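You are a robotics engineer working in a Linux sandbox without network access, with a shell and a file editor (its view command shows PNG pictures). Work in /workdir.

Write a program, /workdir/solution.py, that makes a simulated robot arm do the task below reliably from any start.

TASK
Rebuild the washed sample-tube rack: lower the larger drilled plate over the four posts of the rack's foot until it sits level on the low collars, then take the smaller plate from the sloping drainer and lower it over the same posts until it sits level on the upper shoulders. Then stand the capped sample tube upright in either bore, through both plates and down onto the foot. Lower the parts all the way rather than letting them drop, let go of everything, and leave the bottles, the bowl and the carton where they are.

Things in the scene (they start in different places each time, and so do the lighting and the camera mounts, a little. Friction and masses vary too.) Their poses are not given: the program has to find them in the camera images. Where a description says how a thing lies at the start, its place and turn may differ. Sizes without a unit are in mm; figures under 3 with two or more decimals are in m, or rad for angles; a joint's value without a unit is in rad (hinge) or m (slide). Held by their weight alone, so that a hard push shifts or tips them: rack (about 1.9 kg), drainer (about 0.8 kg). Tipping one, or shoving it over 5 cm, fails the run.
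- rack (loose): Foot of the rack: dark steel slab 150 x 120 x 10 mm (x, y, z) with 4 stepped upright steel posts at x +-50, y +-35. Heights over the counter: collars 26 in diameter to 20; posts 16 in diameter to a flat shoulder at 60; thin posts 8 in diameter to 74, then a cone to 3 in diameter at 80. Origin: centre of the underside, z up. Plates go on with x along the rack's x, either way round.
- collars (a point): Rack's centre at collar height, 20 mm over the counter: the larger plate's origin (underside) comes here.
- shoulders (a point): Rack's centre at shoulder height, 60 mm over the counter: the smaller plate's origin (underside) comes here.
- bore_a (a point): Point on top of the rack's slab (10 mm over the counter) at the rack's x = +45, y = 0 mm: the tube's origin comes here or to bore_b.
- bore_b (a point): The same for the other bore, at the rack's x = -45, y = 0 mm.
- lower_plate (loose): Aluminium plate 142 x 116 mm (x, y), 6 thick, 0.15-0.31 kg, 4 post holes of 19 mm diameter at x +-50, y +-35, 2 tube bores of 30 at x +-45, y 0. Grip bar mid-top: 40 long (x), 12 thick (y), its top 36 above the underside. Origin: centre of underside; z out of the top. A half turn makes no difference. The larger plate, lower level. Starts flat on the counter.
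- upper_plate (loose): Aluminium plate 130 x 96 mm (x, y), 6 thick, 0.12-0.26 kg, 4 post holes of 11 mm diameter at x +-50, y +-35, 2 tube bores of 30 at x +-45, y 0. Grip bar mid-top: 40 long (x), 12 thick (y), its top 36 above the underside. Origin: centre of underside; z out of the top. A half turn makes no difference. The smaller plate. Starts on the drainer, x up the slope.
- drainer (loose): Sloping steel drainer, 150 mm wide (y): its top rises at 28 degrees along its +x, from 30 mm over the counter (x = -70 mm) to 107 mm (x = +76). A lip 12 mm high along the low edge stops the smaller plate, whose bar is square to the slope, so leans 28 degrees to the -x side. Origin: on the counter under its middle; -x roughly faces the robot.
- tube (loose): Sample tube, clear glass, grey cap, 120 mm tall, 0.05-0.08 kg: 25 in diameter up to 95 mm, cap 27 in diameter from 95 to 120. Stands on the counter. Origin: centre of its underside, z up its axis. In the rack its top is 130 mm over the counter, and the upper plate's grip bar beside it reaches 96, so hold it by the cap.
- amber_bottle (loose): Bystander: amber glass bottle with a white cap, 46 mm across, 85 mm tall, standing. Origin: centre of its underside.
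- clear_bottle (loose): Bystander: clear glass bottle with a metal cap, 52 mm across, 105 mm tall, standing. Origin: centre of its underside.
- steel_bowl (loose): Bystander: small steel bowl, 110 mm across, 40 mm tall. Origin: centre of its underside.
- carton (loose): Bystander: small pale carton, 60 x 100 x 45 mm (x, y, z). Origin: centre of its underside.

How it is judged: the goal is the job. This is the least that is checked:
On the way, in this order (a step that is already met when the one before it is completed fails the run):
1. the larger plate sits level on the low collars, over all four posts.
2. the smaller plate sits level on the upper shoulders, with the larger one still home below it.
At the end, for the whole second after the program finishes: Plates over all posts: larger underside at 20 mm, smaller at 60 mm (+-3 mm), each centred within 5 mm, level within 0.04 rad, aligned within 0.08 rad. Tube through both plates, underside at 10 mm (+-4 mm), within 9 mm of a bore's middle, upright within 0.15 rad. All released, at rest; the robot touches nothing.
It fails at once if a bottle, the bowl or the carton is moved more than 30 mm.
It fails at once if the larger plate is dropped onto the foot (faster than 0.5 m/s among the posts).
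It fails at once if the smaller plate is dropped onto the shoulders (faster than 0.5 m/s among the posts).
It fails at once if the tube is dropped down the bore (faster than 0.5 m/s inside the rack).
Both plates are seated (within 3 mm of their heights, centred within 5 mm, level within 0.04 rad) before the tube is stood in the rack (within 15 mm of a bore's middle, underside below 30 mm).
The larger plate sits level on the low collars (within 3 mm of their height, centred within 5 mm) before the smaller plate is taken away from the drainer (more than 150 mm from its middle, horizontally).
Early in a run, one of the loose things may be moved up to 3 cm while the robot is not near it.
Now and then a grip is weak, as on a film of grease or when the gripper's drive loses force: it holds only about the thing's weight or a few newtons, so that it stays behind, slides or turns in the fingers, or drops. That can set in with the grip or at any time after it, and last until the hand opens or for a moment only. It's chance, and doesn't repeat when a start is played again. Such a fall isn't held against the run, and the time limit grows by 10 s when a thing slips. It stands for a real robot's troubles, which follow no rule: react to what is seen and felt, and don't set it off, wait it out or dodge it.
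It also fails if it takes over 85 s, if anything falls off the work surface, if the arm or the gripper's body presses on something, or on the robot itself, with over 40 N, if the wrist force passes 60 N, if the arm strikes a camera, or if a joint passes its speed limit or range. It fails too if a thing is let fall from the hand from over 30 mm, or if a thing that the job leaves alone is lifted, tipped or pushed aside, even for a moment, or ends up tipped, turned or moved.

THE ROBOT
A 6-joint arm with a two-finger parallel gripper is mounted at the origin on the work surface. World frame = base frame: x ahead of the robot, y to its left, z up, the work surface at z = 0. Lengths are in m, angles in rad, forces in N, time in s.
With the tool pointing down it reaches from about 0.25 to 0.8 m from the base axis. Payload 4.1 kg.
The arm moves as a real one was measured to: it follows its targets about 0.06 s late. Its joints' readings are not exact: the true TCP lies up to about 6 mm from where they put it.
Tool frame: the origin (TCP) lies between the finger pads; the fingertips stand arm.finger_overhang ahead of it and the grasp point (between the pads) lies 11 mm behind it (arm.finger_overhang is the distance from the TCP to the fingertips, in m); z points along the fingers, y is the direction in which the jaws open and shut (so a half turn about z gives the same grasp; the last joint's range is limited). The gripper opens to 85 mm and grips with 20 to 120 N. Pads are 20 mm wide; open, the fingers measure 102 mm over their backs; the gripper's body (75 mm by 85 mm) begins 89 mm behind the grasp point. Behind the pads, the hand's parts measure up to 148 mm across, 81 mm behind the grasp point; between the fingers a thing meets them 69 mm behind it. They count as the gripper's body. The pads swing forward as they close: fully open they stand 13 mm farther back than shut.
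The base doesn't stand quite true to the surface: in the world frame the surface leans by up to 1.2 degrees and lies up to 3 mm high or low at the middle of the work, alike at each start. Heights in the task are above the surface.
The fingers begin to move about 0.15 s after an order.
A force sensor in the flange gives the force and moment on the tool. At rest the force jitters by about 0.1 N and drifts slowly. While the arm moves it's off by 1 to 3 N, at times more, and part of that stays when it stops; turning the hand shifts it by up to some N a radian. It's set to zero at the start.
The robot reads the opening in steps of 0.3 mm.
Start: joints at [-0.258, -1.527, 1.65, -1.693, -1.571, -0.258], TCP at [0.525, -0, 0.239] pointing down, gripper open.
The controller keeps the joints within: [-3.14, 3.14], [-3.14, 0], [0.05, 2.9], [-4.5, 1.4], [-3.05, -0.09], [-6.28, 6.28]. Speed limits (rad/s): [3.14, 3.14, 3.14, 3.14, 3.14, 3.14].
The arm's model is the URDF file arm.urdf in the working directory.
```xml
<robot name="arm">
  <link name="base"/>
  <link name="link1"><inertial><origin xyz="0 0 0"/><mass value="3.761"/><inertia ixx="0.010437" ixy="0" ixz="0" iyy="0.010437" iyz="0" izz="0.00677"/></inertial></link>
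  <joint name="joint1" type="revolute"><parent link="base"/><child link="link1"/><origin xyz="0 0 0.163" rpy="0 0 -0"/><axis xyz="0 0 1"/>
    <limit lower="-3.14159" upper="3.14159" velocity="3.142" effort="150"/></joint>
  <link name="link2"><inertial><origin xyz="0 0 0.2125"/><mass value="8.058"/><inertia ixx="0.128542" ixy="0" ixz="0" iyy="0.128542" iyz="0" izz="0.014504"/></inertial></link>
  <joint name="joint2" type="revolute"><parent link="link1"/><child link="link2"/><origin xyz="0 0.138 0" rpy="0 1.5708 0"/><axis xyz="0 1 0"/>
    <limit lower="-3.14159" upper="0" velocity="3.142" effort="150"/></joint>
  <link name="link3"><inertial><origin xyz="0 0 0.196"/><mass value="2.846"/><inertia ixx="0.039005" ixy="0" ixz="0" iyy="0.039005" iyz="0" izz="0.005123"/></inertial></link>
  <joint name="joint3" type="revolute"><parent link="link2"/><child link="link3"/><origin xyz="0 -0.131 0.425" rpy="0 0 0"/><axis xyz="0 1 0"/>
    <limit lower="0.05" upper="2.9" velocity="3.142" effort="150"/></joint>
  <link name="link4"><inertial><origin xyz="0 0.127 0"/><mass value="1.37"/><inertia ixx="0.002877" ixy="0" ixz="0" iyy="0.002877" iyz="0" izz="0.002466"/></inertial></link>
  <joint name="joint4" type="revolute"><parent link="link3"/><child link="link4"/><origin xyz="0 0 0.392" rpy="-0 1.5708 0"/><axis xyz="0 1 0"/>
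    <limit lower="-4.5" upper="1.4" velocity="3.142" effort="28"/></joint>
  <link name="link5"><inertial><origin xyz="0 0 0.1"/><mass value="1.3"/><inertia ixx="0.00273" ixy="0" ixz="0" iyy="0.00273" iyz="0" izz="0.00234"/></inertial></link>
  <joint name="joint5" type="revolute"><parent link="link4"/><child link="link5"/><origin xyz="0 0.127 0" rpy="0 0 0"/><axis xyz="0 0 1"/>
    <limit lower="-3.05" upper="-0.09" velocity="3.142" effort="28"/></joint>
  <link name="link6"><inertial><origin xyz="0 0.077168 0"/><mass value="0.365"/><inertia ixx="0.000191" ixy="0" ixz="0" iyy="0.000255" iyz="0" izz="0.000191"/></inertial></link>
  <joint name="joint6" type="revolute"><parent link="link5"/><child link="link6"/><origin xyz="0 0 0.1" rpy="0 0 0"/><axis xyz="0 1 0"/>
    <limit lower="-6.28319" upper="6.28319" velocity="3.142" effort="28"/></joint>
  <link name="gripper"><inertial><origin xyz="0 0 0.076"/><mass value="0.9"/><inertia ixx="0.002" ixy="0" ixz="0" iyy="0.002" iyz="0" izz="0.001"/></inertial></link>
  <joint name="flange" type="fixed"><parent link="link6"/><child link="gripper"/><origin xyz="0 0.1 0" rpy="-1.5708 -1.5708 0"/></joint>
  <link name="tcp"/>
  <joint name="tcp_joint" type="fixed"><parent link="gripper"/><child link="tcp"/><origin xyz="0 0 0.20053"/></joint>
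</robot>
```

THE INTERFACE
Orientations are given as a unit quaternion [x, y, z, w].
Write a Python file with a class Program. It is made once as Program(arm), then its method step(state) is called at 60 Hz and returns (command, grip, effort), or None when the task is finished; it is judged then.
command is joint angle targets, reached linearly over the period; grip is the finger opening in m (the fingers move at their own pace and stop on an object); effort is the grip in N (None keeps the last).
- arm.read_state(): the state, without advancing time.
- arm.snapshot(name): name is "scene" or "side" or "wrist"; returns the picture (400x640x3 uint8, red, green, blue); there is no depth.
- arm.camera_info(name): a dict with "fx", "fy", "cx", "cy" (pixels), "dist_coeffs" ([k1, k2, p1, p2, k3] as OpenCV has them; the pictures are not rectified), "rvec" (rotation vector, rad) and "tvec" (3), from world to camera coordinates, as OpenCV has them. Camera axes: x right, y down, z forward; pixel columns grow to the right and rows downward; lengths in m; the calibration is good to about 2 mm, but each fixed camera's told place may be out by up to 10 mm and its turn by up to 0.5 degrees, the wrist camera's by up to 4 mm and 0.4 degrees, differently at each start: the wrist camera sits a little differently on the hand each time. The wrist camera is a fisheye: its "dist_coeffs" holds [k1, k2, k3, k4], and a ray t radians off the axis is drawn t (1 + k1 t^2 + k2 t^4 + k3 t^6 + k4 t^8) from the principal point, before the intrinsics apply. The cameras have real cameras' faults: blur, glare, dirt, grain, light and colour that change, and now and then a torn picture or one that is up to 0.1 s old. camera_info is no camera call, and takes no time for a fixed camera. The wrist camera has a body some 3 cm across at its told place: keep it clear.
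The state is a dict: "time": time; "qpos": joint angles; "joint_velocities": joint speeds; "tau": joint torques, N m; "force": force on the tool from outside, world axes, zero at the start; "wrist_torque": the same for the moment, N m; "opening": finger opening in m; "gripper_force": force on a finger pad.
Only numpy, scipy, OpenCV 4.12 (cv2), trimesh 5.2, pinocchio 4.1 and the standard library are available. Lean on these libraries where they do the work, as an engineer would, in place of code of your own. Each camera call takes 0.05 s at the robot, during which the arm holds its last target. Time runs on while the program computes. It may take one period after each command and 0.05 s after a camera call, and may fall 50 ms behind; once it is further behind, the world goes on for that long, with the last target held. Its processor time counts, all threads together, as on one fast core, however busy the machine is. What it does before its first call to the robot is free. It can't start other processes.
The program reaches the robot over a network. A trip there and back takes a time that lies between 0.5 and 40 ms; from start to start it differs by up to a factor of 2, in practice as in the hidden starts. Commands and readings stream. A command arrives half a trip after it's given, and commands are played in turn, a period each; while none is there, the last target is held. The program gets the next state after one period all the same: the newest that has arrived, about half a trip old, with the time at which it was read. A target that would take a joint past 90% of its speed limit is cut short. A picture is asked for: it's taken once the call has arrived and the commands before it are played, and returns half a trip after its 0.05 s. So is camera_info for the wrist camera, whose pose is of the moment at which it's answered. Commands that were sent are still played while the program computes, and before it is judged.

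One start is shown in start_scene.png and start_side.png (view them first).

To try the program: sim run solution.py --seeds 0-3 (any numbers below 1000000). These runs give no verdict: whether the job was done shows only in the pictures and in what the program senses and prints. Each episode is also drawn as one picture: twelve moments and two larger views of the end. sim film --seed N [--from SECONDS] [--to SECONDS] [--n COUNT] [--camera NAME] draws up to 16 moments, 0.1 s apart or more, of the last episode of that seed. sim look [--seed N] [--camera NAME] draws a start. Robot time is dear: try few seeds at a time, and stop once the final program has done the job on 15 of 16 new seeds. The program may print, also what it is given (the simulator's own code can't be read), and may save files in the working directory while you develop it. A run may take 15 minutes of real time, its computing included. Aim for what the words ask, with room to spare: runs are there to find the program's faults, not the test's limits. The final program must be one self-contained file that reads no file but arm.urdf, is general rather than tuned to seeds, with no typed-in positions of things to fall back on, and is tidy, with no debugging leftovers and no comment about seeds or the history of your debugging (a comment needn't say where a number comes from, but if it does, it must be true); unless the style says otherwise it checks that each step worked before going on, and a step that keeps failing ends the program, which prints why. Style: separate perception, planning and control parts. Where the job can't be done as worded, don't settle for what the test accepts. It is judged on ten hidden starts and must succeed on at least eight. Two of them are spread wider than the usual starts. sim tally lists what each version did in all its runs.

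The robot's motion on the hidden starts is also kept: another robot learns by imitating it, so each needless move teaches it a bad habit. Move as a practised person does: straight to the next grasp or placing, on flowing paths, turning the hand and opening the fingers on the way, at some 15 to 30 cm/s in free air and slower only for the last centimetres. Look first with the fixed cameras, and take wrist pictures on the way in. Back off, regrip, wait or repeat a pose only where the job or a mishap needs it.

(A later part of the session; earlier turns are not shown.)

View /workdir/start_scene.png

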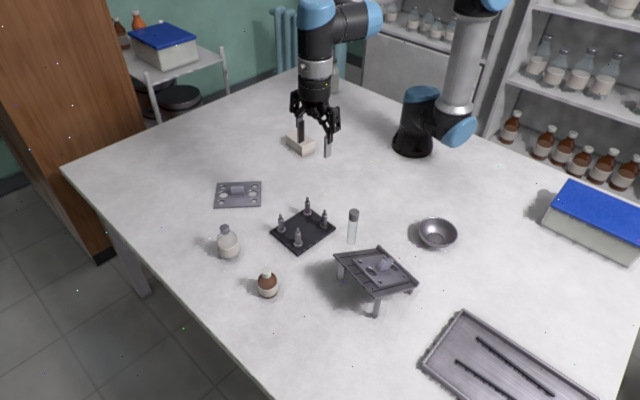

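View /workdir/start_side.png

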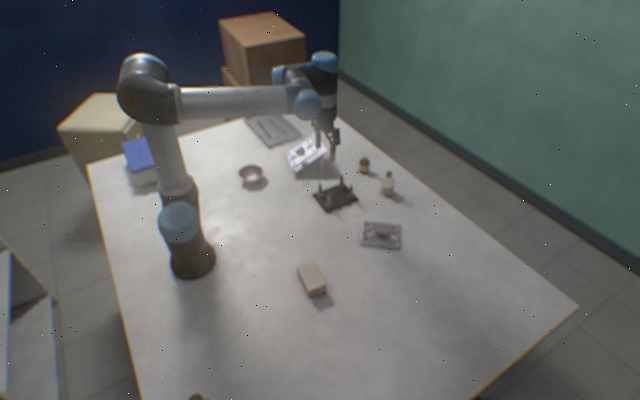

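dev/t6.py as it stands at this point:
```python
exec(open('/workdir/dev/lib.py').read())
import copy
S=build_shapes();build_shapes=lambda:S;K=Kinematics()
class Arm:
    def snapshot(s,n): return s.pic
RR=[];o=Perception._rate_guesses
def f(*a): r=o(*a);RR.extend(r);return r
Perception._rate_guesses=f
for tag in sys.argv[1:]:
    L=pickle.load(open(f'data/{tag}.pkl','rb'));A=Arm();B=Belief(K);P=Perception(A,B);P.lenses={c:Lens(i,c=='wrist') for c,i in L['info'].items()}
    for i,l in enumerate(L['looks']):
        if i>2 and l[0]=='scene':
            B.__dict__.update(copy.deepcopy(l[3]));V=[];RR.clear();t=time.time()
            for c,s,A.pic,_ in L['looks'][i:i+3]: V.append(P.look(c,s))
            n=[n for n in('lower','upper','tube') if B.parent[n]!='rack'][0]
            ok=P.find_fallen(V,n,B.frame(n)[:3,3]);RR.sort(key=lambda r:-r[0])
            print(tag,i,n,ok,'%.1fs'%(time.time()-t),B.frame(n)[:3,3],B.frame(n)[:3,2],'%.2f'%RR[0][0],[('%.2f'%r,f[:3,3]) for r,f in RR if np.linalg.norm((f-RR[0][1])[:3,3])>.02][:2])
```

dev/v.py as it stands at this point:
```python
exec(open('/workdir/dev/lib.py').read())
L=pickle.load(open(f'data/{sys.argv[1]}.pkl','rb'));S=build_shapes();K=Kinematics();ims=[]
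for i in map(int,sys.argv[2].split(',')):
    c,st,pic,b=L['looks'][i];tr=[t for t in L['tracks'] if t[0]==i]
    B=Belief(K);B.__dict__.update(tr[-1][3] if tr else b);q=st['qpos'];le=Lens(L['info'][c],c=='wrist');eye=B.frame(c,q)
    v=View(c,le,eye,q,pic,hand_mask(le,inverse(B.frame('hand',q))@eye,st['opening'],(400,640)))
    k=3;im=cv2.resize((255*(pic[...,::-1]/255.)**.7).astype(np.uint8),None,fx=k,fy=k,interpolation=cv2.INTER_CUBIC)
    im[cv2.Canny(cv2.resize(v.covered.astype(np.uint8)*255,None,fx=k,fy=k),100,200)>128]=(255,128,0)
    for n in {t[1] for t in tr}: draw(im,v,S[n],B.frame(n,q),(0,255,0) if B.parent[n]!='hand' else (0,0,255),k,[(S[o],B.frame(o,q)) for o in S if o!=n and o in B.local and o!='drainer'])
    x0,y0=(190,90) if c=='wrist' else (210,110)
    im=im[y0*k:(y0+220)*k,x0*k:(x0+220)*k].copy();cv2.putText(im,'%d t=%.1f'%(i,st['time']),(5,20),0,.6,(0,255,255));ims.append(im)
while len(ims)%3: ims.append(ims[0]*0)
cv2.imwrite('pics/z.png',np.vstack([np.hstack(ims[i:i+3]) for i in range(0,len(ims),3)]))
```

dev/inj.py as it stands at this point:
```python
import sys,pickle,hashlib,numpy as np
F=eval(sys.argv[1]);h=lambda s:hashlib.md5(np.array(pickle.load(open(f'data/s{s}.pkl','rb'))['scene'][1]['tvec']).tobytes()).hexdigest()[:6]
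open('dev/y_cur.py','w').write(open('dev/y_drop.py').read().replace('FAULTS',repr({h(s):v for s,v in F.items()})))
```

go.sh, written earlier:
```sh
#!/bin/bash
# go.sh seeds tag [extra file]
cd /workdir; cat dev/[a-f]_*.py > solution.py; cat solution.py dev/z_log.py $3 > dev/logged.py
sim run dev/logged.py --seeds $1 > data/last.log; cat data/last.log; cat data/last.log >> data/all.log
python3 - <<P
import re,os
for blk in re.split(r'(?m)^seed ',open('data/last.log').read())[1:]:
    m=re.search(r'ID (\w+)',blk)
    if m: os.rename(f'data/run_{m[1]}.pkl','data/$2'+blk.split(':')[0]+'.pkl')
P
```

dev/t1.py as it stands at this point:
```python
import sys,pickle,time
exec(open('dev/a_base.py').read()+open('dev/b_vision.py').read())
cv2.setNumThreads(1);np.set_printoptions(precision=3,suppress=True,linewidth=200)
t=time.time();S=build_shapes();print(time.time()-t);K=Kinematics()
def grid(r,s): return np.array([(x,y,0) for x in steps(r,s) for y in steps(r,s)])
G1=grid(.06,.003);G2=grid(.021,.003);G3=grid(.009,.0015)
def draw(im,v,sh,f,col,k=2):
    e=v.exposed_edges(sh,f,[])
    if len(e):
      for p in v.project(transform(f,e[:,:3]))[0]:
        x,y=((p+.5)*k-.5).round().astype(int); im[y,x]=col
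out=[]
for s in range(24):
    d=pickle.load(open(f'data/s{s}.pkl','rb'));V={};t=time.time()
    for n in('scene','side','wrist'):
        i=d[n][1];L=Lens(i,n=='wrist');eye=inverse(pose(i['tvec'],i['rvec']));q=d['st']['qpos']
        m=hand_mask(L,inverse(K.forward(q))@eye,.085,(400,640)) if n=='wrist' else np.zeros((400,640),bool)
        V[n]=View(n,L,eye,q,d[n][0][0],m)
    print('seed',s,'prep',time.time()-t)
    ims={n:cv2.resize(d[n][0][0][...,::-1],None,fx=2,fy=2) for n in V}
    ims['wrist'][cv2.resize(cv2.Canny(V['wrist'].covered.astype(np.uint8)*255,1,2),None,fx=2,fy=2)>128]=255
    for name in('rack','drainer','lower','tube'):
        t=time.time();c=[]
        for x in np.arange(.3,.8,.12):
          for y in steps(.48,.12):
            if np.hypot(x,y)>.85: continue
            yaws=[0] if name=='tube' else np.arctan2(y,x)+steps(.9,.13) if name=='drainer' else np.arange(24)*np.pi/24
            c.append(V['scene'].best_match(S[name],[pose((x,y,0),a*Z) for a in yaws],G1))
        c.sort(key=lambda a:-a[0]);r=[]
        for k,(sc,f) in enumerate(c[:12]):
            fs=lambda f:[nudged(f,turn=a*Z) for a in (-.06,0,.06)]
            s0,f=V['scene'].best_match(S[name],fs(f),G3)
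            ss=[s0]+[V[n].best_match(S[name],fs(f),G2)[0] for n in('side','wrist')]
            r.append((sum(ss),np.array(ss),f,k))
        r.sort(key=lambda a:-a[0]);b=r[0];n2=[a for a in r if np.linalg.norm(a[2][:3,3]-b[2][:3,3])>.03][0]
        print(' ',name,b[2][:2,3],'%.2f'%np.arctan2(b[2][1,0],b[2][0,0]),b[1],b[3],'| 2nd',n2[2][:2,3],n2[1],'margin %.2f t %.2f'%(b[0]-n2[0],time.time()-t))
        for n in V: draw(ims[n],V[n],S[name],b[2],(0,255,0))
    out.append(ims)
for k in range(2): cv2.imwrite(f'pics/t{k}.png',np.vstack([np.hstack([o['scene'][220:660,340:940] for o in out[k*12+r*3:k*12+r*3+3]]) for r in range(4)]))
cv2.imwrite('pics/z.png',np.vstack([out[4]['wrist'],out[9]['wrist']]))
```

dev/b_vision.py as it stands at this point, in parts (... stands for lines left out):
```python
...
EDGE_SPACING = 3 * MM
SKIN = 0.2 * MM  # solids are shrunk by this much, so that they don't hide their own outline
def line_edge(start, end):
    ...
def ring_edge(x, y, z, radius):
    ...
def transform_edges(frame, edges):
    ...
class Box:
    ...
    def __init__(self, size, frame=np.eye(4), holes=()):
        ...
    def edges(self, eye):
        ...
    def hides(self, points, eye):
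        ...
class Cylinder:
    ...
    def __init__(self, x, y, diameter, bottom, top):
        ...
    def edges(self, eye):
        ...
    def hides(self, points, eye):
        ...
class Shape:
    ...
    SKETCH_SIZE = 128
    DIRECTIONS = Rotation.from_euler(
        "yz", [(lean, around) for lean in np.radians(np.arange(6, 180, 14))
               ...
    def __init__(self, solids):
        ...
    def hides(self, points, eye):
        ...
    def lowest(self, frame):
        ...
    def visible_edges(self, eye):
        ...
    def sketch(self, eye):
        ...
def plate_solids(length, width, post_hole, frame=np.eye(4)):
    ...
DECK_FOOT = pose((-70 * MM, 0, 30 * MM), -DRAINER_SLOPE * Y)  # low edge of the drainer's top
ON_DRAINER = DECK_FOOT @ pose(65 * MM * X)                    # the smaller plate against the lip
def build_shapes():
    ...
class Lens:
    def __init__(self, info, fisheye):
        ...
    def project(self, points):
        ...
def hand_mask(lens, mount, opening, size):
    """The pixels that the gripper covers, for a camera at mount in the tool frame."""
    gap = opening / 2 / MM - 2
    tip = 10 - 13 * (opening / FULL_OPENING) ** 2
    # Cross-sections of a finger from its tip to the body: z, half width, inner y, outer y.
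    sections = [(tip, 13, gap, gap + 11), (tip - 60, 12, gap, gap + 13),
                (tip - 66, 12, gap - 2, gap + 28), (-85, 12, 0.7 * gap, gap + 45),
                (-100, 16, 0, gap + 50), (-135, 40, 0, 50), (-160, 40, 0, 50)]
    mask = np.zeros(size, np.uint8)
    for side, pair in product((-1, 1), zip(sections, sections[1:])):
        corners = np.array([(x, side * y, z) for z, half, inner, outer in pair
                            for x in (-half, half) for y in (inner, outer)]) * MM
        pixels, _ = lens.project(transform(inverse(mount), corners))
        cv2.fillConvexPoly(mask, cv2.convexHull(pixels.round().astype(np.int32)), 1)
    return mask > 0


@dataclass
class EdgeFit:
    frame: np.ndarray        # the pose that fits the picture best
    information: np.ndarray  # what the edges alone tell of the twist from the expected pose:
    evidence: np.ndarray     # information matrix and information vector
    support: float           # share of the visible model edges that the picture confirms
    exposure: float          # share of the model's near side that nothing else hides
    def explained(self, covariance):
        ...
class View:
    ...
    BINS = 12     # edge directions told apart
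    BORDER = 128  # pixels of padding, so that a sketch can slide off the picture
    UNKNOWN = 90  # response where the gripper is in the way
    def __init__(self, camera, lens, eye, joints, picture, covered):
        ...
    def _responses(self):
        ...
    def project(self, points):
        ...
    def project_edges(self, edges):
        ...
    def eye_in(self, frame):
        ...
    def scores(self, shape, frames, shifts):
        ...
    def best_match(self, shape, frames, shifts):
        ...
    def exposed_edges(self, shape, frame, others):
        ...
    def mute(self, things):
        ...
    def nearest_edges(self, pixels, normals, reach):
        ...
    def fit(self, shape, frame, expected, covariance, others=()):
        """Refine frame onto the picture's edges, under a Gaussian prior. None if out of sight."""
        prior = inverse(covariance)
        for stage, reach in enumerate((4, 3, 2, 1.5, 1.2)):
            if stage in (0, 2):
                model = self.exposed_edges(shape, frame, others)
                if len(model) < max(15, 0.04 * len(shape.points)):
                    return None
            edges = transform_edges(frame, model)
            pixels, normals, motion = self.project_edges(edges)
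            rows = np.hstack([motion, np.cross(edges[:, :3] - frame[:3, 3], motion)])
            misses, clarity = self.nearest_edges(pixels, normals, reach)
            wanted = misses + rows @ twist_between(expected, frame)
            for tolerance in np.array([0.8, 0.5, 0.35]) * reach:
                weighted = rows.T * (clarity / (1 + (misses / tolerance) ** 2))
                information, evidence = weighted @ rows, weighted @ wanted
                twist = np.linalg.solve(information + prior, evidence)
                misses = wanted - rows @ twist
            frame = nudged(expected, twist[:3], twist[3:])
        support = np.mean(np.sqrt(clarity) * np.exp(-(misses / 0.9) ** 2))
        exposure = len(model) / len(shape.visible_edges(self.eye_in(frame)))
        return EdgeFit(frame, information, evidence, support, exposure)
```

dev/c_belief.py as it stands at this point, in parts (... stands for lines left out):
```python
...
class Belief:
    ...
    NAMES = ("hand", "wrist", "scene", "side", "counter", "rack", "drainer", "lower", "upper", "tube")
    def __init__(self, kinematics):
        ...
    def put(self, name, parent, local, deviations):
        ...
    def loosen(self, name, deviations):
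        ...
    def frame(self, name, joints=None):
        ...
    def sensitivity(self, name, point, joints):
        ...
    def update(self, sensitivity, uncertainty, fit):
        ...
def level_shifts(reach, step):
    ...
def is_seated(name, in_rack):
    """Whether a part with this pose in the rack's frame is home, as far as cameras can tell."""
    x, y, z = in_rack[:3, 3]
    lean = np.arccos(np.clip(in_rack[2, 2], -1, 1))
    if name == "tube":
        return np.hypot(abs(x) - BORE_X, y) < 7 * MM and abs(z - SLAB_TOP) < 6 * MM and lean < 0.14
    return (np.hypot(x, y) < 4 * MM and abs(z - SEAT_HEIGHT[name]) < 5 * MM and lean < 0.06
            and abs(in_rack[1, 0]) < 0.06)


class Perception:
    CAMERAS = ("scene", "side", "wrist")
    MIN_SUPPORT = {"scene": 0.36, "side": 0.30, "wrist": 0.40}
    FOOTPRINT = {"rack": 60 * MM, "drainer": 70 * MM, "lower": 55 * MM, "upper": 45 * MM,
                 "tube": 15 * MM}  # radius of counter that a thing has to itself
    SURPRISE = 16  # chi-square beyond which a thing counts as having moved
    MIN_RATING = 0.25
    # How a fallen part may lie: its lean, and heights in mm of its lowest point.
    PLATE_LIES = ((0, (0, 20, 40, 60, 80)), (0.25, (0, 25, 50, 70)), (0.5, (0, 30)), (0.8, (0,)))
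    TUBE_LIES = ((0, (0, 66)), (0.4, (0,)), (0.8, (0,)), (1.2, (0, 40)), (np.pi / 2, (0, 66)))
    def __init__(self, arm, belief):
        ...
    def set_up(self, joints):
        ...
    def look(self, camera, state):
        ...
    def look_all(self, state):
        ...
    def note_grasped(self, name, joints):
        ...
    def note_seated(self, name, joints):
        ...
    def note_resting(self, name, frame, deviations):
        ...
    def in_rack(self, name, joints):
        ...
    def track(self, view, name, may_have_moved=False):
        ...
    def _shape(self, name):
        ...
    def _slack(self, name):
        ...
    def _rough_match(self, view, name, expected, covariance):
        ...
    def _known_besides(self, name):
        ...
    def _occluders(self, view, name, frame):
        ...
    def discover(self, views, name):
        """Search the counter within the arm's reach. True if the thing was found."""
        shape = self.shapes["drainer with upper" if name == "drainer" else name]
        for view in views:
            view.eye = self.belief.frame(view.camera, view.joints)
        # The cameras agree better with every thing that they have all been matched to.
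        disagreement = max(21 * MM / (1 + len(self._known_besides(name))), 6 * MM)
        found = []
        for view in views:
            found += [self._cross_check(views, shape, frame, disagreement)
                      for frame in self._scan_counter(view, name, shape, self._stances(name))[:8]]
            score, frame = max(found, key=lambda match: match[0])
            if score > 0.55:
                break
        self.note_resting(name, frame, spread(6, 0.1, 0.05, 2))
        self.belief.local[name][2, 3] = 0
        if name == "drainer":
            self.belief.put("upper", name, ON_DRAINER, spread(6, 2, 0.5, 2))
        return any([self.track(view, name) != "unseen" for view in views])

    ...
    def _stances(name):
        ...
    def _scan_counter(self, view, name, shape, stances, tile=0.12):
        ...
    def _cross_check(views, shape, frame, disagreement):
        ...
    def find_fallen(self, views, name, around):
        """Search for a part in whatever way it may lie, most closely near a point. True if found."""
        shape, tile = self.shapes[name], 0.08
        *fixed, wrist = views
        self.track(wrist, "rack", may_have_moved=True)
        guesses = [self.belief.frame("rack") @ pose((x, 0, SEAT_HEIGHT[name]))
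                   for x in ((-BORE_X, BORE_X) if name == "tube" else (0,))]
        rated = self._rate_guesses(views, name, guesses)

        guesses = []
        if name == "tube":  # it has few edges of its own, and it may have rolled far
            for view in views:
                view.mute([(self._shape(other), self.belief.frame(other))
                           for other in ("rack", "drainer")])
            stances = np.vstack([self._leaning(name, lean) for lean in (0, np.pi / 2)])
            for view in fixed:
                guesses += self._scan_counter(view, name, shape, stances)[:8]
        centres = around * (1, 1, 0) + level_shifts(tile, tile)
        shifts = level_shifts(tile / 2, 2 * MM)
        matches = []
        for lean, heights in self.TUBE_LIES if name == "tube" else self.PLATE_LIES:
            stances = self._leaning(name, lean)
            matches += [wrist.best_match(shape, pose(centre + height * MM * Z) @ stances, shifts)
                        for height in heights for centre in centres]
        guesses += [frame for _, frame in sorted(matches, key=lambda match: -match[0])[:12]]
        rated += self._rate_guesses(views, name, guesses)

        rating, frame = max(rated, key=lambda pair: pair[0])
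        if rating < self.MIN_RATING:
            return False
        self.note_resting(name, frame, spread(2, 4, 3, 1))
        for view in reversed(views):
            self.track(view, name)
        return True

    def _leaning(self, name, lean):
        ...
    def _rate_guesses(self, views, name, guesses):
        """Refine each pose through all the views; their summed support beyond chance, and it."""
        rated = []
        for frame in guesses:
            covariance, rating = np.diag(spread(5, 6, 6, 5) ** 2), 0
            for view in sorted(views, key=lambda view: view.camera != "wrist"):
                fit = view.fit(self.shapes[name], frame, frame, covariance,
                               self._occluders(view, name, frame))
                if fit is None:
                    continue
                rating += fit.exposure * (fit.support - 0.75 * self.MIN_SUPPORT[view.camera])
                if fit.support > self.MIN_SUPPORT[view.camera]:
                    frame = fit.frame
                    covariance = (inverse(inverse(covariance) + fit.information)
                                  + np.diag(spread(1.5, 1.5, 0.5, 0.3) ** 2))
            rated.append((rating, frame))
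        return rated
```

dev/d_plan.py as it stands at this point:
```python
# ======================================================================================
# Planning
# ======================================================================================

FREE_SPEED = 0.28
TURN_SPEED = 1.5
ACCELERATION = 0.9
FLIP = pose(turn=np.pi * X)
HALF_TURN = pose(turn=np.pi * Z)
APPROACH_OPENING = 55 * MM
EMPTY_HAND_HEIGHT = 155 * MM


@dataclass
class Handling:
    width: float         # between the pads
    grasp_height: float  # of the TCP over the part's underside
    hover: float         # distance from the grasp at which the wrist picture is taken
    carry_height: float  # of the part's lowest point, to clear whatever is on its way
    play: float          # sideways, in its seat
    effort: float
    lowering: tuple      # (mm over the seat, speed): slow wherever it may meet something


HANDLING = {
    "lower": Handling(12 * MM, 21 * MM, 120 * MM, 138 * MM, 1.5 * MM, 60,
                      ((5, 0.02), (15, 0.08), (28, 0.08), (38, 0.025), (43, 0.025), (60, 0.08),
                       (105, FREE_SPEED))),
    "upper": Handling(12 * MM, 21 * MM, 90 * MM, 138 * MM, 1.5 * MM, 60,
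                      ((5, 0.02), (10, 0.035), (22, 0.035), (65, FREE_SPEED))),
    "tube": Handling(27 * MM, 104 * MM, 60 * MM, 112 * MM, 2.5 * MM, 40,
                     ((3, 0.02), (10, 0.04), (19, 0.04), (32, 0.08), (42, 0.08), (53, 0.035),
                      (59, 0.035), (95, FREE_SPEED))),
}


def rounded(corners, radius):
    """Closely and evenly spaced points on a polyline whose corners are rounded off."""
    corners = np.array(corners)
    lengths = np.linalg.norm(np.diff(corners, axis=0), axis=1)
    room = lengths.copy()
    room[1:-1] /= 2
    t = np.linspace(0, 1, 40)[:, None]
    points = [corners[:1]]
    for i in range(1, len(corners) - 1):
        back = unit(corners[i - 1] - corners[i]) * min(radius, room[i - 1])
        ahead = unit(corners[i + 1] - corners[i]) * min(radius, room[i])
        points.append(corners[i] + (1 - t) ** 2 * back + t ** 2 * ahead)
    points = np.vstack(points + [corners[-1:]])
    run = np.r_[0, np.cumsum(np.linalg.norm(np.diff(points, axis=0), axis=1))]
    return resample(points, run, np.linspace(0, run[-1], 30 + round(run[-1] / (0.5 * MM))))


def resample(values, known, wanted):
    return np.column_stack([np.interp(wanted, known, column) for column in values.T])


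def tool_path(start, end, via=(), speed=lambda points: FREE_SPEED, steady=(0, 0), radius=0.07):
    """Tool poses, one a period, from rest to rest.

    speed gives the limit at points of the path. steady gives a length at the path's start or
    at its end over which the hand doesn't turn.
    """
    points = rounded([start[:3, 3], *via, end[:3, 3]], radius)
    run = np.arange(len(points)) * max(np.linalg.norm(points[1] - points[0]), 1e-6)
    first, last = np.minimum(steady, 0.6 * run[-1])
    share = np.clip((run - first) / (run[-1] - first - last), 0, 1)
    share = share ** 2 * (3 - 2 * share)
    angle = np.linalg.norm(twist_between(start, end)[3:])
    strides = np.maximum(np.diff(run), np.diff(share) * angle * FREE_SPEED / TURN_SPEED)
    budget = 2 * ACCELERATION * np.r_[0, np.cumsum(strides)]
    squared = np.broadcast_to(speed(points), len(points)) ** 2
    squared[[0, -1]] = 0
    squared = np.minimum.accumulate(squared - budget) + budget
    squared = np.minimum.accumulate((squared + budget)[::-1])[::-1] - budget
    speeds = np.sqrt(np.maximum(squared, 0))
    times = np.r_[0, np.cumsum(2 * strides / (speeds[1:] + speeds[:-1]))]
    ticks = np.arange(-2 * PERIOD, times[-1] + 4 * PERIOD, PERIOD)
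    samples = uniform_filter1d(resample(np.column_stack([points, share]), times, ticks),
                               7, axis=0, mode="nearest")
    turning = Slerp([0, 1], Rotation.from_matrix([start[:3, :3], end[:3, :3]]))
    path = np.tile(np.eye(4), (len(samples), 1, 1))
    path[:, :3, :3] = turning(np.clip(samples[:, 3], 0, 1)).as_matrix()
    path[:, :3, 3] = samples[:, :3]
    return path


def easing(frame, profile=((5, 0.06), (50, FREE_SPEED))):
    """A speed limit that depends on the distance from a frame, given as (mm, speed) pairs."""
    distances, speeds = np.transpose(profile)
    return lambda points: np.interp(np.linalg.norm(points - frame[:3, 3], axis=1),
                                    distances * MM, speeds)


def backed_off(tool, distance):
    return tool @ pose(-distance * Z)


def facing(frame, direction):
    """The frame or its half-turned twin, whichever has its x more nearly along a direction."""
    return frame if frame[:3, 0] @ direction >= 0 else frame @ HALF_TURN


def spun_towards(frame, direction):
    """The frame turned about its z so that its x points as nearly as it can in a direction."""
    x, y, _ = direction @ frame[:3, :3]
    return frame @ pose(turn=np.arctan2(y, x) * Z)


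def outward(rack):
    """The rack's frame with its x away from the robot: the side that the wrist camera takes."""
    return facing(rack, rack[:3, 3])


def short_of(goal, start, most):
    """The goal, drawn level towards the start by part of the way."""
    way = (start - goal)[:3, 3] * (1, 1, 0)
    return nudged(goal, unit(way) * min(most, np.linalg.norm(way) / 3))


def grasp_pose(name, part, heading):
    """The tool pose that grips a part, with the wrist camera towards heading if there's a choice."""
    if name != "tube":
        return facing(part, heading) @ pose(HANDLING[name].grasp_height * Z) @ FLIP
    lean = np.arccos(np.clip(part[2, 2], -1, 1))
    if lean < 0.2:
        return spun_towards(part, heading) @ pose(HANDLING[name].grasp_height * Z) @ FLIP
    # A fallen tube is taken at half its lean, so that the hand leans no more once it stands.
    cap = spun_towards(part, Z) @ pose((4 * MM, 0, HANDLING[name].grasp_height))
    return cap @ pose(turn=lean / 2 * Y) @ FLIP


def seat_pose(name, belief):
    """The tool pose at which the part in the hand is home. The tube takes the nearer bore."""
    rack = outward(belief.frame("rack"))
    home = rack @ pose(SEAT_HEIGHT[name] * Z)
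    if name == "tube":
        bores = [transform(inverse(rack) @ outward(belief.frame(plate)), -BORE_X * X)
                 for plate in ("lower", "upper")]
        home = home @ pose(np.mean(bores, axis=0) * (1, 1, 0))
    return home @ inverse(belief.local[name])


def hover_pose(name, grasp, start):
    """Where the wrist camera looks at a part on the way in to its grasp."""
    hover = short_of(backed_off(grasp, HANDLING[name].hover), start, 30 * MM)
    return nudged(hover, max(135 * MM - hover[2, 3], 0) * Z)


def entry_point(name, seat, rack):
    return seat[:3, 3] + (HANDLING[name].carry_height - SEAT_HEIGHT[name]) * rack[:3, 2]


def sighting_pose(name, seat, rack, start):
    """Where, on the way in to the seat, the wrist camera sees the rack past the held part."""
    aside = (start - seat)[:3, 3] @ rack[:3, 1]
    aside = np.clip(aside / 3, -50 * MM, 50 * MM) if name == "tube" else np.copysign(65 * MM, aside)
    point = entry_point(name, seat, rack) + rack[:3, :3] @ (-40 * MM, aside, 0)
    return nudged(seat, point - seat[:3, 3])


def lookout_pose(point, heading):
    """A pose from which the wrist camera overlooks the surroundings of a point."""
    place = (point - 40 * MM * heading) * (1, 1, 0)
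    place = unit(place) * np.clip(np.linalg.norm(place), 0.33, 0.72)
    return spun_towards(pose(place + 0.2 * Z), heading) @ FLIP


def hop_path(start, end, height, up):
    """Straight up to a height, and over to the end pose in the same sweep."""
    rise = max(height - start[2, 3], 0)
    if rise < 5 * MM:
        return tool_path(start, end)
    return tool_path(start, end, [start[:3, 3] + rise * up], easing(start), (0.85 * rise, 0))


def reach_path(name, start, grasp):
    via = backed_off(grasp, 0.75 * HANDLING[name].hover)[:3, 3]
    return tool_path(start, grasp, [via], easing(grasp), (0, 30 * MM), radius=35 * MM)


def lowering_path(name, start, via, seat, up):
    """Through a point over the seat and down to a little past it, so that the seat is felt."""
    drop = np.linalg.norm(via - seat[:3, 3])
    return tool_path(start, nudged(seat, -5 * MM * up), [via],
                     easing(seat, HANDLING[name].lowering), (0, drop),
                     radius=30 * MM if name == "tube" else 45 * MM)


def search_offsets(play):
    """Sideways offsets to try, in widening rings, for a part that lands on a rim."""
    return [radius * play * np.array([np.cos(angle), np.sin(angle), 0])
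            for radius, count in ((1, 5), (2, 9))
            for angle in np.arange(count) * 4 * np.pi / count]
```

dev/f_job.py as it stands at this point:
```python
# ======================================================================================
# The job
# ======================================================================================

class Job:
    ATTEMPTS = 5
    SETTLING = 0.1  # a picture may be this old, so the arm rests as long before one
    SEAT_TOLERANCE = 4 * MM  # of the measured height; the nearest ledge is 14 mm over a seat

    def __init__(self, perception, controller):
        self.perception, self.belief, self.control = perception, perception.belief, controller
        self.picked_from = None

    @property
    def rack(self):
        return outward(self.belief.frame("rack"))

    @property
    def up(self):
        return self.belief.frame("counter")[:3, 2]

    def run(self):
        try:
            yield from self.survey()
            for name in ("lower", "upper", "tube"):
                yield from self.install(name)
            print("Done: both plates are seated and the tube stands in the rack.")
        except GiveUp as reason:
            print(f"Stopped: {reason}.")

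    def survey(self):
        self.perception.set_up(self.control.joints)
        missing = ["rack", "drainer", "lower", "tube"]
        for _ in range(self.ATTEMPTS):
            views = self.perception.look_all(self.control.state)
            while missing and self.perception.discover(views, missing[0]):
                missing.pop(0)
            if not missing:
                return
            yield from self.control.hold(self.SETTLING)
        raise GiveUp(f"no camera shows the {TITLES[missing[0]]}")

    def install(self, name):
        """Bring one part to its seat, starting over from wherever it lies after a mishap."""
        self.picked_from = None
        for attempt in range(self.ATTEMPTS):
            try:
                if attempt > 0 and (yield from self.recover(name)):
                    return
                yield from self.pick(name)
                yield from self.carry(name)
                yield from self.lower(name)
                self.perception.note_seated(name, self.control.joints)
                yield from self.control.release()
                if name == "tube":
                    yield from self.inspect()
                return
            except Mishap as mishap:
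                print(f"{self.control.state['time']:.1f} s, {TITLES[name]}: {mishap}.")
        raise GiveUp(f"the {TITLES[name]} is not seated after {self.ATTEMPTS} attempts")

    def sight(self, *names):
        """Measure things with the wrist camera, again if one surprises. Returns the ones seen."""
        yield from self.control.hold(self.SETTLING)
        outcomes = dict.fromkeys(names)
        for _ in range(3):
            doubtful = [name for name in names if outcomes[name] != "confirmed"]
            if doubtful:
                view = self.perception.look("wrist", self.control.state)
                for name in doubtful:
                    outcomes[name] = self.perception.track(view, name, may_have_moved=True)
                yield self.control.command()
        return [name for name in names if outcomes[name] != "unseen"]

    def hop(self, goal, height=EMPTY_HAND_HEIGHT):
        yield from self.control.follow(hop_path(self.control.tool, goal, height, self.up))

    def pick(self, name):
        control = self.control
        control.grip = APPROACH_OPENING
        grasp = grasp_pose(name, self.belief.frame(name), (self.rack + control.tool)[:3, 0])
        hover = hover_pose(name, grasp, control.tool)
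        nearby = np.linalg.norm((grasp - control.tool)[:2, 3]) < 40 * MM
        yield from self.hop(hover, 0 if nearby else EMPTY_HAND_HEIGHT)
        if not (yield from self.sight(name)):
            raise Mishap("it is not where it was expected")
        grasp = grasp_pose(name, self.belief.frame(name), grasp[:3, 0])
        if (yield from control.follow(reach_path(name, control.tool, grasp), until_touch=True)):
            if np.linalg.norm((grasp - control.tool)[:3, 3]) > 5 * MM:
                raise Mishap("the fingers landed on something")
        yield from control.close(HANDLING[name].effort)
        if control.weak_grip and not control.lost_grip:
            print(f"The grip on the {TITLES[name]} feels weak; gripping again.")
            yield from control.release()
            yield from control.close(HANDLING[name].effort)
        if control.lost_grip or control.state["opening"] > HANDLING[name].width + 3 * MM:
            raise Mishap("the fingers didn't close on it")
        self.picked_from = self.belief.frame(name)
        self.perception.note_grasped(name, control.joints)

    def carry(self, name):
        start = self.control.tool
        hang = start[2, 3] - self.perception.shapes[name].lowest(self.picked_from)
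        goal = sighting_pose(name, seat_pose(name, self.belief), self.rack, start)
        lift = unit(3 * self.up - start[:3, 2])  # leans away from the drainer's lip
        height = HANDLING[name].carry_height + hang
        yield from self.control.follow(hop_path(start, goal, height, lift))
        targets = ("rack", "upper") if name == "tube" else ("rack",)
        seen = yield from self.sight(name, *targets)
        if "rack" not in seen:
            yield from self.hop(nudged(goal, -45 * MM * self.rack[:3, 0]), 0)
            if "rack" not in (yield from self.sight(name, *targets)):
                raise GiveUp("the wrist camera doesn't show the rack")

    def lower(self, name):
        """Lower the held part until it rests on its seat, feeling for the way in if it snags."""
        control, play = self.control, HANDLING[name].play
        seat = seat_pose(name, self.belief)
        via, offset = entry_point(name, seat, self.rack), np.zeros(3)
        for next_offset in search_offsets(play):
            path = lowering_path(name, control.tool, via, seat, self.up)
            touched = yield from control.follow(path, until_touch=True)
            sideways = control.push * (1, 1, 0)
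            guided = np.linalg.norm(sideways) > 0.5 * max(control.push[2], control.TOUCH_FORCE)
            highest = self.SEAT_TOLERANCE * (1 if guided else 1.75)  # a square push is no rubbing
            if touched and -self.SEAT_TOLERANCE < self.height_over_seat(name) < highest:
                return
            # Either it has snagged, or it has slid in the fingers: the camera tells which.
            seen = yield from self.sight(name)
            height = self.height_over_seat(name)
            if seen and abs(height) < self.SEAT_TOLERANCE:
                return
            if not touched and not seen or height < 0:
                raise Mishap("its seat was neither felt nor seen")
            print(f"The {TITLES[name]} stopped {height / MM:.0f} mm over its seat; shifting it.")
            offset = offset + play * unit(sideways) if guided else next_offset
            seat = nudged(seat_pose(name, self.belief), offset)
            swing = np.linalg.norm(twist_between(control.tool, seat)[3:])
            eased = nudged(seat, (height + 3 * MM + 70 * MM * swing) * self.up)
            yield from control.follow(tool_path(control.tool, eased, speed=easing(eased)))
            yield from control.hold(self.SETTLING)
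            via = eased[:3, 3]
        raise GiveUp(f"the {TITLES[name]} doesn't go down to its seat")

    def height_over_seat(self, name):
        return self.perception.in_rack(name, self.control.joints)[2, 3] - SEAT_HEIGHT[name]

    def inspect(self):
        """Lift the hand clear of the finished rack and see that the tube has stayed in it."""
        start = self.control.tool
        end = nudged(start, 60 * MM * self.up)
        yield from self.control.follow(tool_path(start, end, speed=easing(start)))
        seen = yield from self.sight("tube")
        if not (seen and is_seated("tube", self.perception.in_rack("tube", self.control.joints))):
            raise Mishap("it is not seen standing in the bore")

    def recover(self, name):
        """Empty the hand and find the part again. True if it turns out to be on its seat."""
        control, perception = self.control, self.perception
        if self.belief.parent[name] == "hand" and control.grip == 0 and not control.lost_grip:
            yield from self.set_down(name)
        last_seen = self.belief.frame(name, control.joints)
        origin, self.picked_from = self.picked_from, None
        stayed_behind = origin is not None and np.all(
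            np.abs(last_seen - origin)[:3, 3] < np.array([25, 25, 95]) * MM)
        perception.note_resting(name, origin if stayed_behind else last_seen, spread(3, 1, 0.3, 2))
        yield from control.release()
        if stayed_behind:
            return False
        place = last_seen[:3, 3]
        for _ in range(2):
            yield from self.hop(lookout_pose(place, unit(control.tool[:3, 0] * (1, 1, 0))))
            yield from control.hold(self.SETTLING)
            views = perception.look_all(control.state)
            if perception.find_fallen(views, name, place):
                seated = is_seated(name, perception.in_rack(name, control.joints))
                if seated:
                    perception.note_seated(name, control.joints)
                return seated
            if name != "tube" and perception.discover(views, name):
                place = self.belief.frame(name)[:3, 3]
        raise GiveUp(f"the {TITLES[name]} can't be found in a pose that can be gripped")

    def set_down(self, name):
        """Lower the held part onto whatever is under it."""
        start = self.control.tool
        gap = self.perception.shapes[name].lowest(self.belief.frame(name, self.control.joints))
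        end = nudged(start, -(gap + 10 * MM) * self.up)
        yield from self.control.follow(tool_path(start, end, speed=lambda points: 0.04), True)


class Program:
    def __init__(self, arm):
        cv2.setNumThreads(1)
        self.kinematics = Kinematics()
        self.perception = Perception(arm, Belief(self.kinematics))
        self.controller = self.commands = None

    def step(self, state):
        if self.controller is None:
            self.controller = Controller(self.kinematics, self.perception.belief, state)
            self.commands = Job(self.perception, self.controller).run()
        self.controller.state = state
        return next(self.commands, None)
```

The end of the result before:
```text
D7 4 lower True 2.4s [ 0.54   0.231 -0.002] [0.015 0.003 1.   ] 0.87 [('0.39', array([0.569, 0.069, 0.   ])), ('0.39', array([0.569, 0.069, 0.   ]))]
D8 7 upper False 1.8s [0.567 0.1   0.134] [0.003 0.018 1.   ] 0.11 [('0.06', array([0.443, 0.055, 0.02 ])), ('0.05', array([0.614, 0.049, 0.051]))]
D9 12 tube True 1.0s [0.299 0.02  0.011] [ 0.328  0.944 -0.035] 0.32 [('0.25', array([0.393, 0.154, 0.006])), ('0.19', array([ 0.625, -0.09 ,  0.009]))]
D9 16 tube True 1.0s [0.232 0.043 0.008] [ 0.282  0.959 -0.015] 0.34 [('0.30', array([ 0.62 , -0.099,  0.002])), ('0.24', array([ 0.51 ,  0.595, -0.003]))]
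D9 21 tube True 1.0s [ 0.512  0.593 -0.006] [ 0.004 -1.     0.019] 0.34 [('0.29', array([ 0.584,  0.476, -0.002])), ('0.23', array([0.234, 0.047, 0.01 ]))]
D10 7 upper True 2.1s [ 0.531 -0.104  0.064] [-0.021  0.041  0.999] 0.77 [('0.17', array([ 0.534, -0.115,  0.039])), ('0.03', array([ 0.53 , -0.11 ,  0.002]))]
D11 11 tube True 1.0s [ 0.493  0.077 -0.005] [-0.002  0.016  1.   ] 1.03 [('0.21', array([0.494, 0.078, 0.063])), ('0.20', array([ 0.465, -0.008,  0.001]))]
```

```bash
cd /workdir; python3 - <<'E'
exec(open('dev/ed.py').read())
ed('b_vision.py','''        support = np.mean(np.sqrt(clarity) * np.exp(-(misses / 0.9) ** 2))
''','''        confirmed = np.sqrt(clarity) * np.exp(-(misses / 0.9) ** 2)
        rarity = 1 / (3 + (np.abs(normals @ normals.T) > 0.95).sum(axis=1))
''','EdgeFit(frame, information, evidence, support, exposure)','''EdgeFit(frame, information, evidence, confirmed.mean(),
                       np.average(confirmed, weights=rarity), exposure)''',
'''    exposure: float ''','''    even_support: float      # the same, with every edge direction counting alike
    exposure: float ''')
ed('c_belief.py','(fit.support - 0.75','(fit.even_support - 0.75','''-match[0])[:12]]
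''','''-match[0])[:24]]
''','''                rating += fit.exposure''','''                rating += fit.exposure''','''                if fit.support > self.MIN_SUPPORT[view.camera]:
                    frame = fit.frame''','''                if view.camera == "wrist" and fit.exposure > 0.5 and rating < 0:
                    break
                if fit.support > self.MIN_SUPPORT[view.camera]:
                    frame = fit.frame''')
E
python3 dev/t6.py D7 D8 D9 D10 D11; python3 dev/v.py D8 7,9,10; python3 -c "
import pickle
L=pickle.load(open('data/D8.pkl','rb'))
for t in L['tracks']:
  if t[0] in(7,9,10): print(t[0],t[1],t[3]['local']['upper'][:3,2:].T.round(3))"
```

View /workdir/pics/z.png

```text
D7 4 lower True 2.5s [ 0.54   0.231 -0.002] [0.015 0.003 1.   ] 0.71 [('0.18', array([0.537, 0.224, 0.017])), ('0.16', array([0.569, 0.069, 0.   ]))]
D8 7 upper True 2.1s [0.437 0.06  0.001] [ 0.068 -0.073  0.995] 0.34 [('0.30', array([0.618, 0.038, 0.019])), ('0.04', array([0.609, 0.039, 0.033]))]
D9 12 tube True 1.1s [0.299 0.02  0.011] [ 0.328  0.944 -0.035] 0.35 [('0.17', array([0.393, 0.154, 0.006])), ('0.07', array([ 0.734, -0.04 ,  0.009]))]
D9 16 tube True 1.2s [0.232 0.043 0.008] [ 0.282  0.959 -0.015] 0.39 [('0.18', array([0.264, 0.143, 0.013])), ('0.08', array([ 0.584,  0.476, -0.003]))]
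D9 21 tube False 1.1s [ 0.715 -0.029 -0.001] [-0.934 -0.119  0.336] 0.23 [('0.18', array([ 0.622, -0.108,  0.014])), ('0.13', array([0.27 , 0.136, 0.008]))]
D10 7 upper True 2.1s [ 0.531 -0.104  0.064] [-0.021  0.041  0.999] 0.78 [('0.07', array([ 0.534, -0.115,  0.039])), ('0.02', array([ 0.44 , -0.096,  0.07 ]))]
D11 11 tube True 1.3s [ 0.493  0.077 -0.005] [-0.002  0.016  1.   ] 0.94 [('0.16', array([0.347, 0.174, 0.004])), ('0.09', array([ 0.465, -0.008,  0.001]))]
9 upper [[ 0.081 -0.034  0.996]
 [-0.114  0.06   0.003]]
7 upper [[ 0.067 -0.038  0.997]
 [-0.114  0.059  0.003]]
10 upper [[ 0.054 -0.043  0.998]
 [-0.114  0.059  0.   ]]
```

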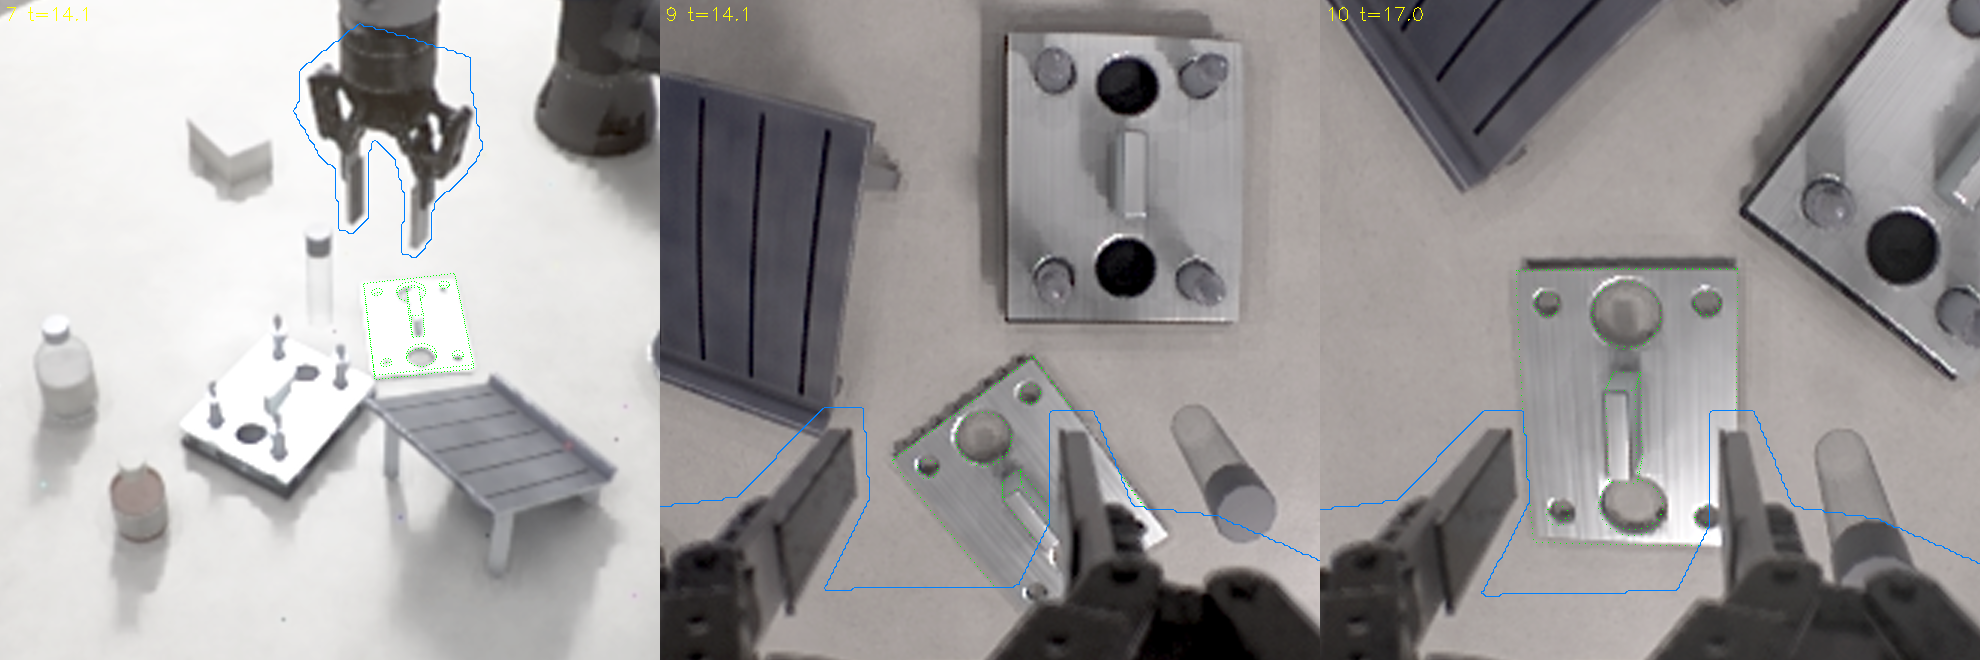

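```bash
cd /workdir; python3 - <<'E'
exec(open('dev/ed.py').read())
ed('c_belief.py','''        guesses = []
        if name == "tube":  # it has few edges of its own, and it may have rolled far
            for view in views:
                view.mute([(self._shape(other), self.belief.frame(other))
                           for other in ("rack", "drainer")])
            stances = np.vstack([self._leaning(name, lean) for lean in (0, np.pi / 2)])
            for view in fixed:
                guesses += self._scan_counter(view, name, shape, stances)[:8]
''','''        for view in views:
            view.mute([(self._shape(other), self.belief.frame(other))
                       for other in ("rack", "drainer")])
        stances = np.vstack([self._leaning(name, lean) for lean in self.STABLE_LEANS[name]])
        guesses = [frame for view in fixed
                   for frame in self._scan_counter(view, name, shape, stances)[:8]]
''','-match[0])[:24]]','-match[0])[:16]]','''        for view in reversed(views):
            self.track(view, name)
        return True
''','''        self._settle(name)
        for view in reversed(views):
            self.track(view, name)
        return True

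    def _settle(self, name):
        """A part that seems to lie nearly flat on the counter does lie flat on it."""
        local = self.belief.local[name]
        for stable in self.STABLE_LEANS[name]:
            excess = lean_of(local) - stable
            flat = nudged(local, turn=excess * unit(np.cross(local[:3, 2], Z)))
            gap = self.shapes[name].lowest(flat)
            if abs(excess) < 0.12 and gap < 4 * MM:
                self.belief.put(name, "counter", nudged(flat, -gap * Z), spread(3, 1, 0.5, 2))
''','''    PLATE_LIES =''','''    PLATE_LIES =''','''    # How a fallen''','''    STABLE_LEANS = {"lower": (0,), "upper": (0,), "tube": (0, np.pi / 2)}
    # How a fallen''','lean = np.arccos(np.clip(in_rack[2, 2], -1, 1))','lean = lean_of(in_rack)')
ed('d_plan.py','lean = np.arccos(np.clip(part[2, 2], -1, 1))','lean = lean_of(part)')
ed('a_base.py','def unit(','''def lean_of(frame):
    return np.arccos(np.clip(frame[2, 2], -1, 1))


def unit(''')
ed('f_job.py','''            if name != "tube" and perception.discover(views, name):
                place = self.belief.frame(name)[:3, 3]
''','','''        place = last_seen[:3, 3]
        for _ in range(2):
            yield from self.hop(lookout_pose(place, unit(control.tool[:3, 0] * (1, 1, 0))))
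''','''        heading = unit(control.tool[:3, 0] * (1, 1, 0))
        for setback in (0, 0.12):  # the second look covers what the gripper hid in the first
            place = last_seen[:3, 3] - setback * heading
            yield from self.hop(lookout_pose(place, heading))
''')
E
python3 dev/t6.py D7 D8 D9 D10 D11
python3 dev/inj.py "{16:('tube','drop',.42),17:('tube','drop',.9),18:('lower','drop',1.75),19:('upper','drop',.3)}"; dev/go.sh 16-19 E dev/y_cur.py | grep -v confirmed
```

```text
D7 4 lower True 5.5s [ 0.541  0.231 -0.004] [0.007 0.015 1.   ] 0.72 [('0.19', array([0.538, 0.224, 0.019])), ('0.15', array([0.569, 0.069, 0.   ]))]
D8 7 upper True 5.5s [ 0.436  0.06  -0.002] [0.01  0.015 1.   ] 0.38 [('0.09', array([0.443, 0.057, 0.017])), ('0.03', array([0.444, 0.059, 0.031]))]
D9 12 tube True 2.2s [0.299 0.02  0.011] [ 0.325  0.945 -0.016] 0.35 [('0.17', array([0.393, 0.154, 0.006])), ('0.07', array([ 0.734, -0.04 ,  0.009]))]
D9 16 tube True 2.2s [0.232 0.042 0.01 ] [ 0.281  0.959 -0.017] 0.39 [('0.18', array([0.264, 0.143, 0.013])), ('0.08', array([ 0.584,  0.476, -0.003]))]
D9 21 tube False 2.1s [ 0.715 -0.029 -0.001] [-0.934 -0.119  0.336] 0.23 [('0.18', array([ 0.622, -0.108,  0.014])), ('0.13', array([0.27 , 0.136, 0.008]))]
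D10 7 upper True 5.0s [ 0.531 -0.104  0.063] [0.002 0.013 1.   ] 0.76 [('0.08', array([ 0.546, -0.125, -0.005])), ('0.05', array([ 0.54 , -0.118,  0.035]))]
D11 11 tube True 2.5s [ 0.493  0.077 -0.005] [-0.007  0.018  1.   ] 0.94 [('0.16', array([0.347, 0.174, 0.004])), ('0.09', array([ 0.465, -0.008,  0.001]))]
seed 16: ran (23.17 s, 1.47 s of it while the program computed)
  peaks : {'wrist_N': 11.16, 'joint_speed': 0.36}
    SEAT lower [-0.1  0.  21.9 -0.   0.   0. ] rub 0.07 t 7.6
    SEAT upper [-0.1  0.  59.3  0.   0.   0. ] rub 0.06 t 15.8
    19.8 s, tube: it slipped out of the fingers.
    20.7 10 wrist tube unseen -1.00 d [0. 0. 0.] [0. 0. 0.]
    20.7 9 side tube unseen -1.00 d [0. 0. 0.] [0. 0. 0.]
    20.7 8 scene tube unseen 0.07 d [0. 0. 0.] [0. 0. 0.]
    SEAT tube [-45.5  -0.6   6.    0.7  -0.8  -0.5] rub 0.35 t 20.7
    Done: both plates are seated and the tube stands in the rack.
    ID 8aa741 [ 0.45  0.61  0.67  0.67  0.54  0.61  0.77  0.62 -1.   -1.    0.07]
seed 17: ran (32.13 s, 2.45 s of it while the program computed)
  peaks : {'wrist_N': 26.62, 'joint_speed': 0.58}
    6.5 4 wrist rack moved 0.65 d [15.3 16.2 -0.5] [-0.   0.1  0.2]
    SEAT lower [-0.1  0.  21.1  0.   0.  -0. ] rub 0.07 t 8.9
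    SEAT upper [-0. -0. 62. -0.  0.  0.] rub 0.05 t 16.2
    20.3 9 wrist tube moved 0.40 d [6.2 1.1 4. ] [ 0.1  1.9 -0. ]
    20.3 9 wrist rack moved 0.63 d [ 3.  -0.4  0.2] [-0.  -0.1 -0.5]
    20.4 10 wrist tube unseen 0.28 d [0. 0. 0.] [-0.  0. -0.]
    20.6 s, tube: it slipped out of the fingers.
    21.5 13 side tube unseen -1.00 d [0. 0. 0.] [ 0. -0. -0.]
    28.1 s, tube: its seat was neither felt nor seen.
    29.6 20 wrist rack moved 0.59 d [-2.2 -1.1  0.2] [-0.  -0.   0.1]
    SEAT tube [-39.4  -2.2  10.3  -1.3  -0.7   0.1] rub 1.08 t 29.6
    Done: both plates are seated and the tube stands in the rack.
    ID ba46ec [ 0.62  0.65  0.65  0.65  0.68  0.57  0.5   0.86  0.4   0.63  0.65  0.28  0.63  0.36  0.63  0.86 -1.    0.65  0.78  0.87  0.58  0.62  0.44  0.59  0.84  0.61  0.76]
seed 18: ran (31.94 s, 2.75 s of it while the program computed)
  peaks : {'wrist_N': 18.91, 'joint_speed': 0.43}
    6.2 4 wrist lower unseen 0.17 d [0. 0. 0.] [-0.  0. -0.]
    6.3 5 wrist lower unseen 0.15 d [0. 0. 0.] [-0.  0. -0.]
    6.4 6 wrist lower unseen 0.15 d [0. 0. 0.] [-0.  0. -0.]
    6.5 s, larger plate: it slipped out of the fingers.
    SEAT lower [-0.1  0.  20.5  0.   0.  -0. ] rub 0.05 t 15.8
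    SEAT upper [-0.1  0.  61.9  0.   0.   0. ] rub 0.04 t 22.9
    24.3 14 wrist tube moved 0.68 d [15.9 -2.   0. ] [-0.  0.  0.]
    SEAT tube [-45.1   0.2   9.4  -0.    0.   -0. ] rub 0.04 t 29.5
    Done: both plates are seated and the tube stands in the rack.
    ID 6550e7 [0.64 0.17 0.66 0.15 0.15 0.7  0.6  0.46 0.55 0.59 0.76 0.71 0.65 0.51 0.54 0.68 0.68 0.73 0.53 0.58 0.51]
seed 19: ran (34.43 s, 5.7 s of it while the program computed)
  peaks : {'wrist_N': 11.17, 'joint_speed': 0.55}
    5.2 4 wrist rack moved 0.72 d [-29.    0.5  -0.5] [-0.   0.1  0.2]
    SEAT lower [-0.2  0.  20.8  0.   0.   0. ] rub 0.03 t 7.5
    12.2 s, smaller plate: it slipped out of the fingers.
    SEAT upper [-0.  -0.  61.8 -0.   0.  -0. ] rub 0.03 t 26.0
    SEAT tube [-44.8   0.4  10.1  -0.    0.   -0. ] rub 0.04 t 32.0
    Done: both plates are seated and the tube stands in the rack.
    ID 6ab49a [0.63 0.7  0.72 0.74 0.66 0.57 0.54 0.48 0.35 0.51 0.59 0.52 0.57 0.84 0.85 0.6  0.66 0.57]
seed 16 drawn, picture: /workdir/pics/film_52_16.png
seed 17 drawn, picture: /workdir/pics/film_52_17.png
seed 18 drawn, picture: /workdir/pics/film_52_18.png
seed 19 drawn, picture: /workdir/pics/film_52_19.png
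4 run
```

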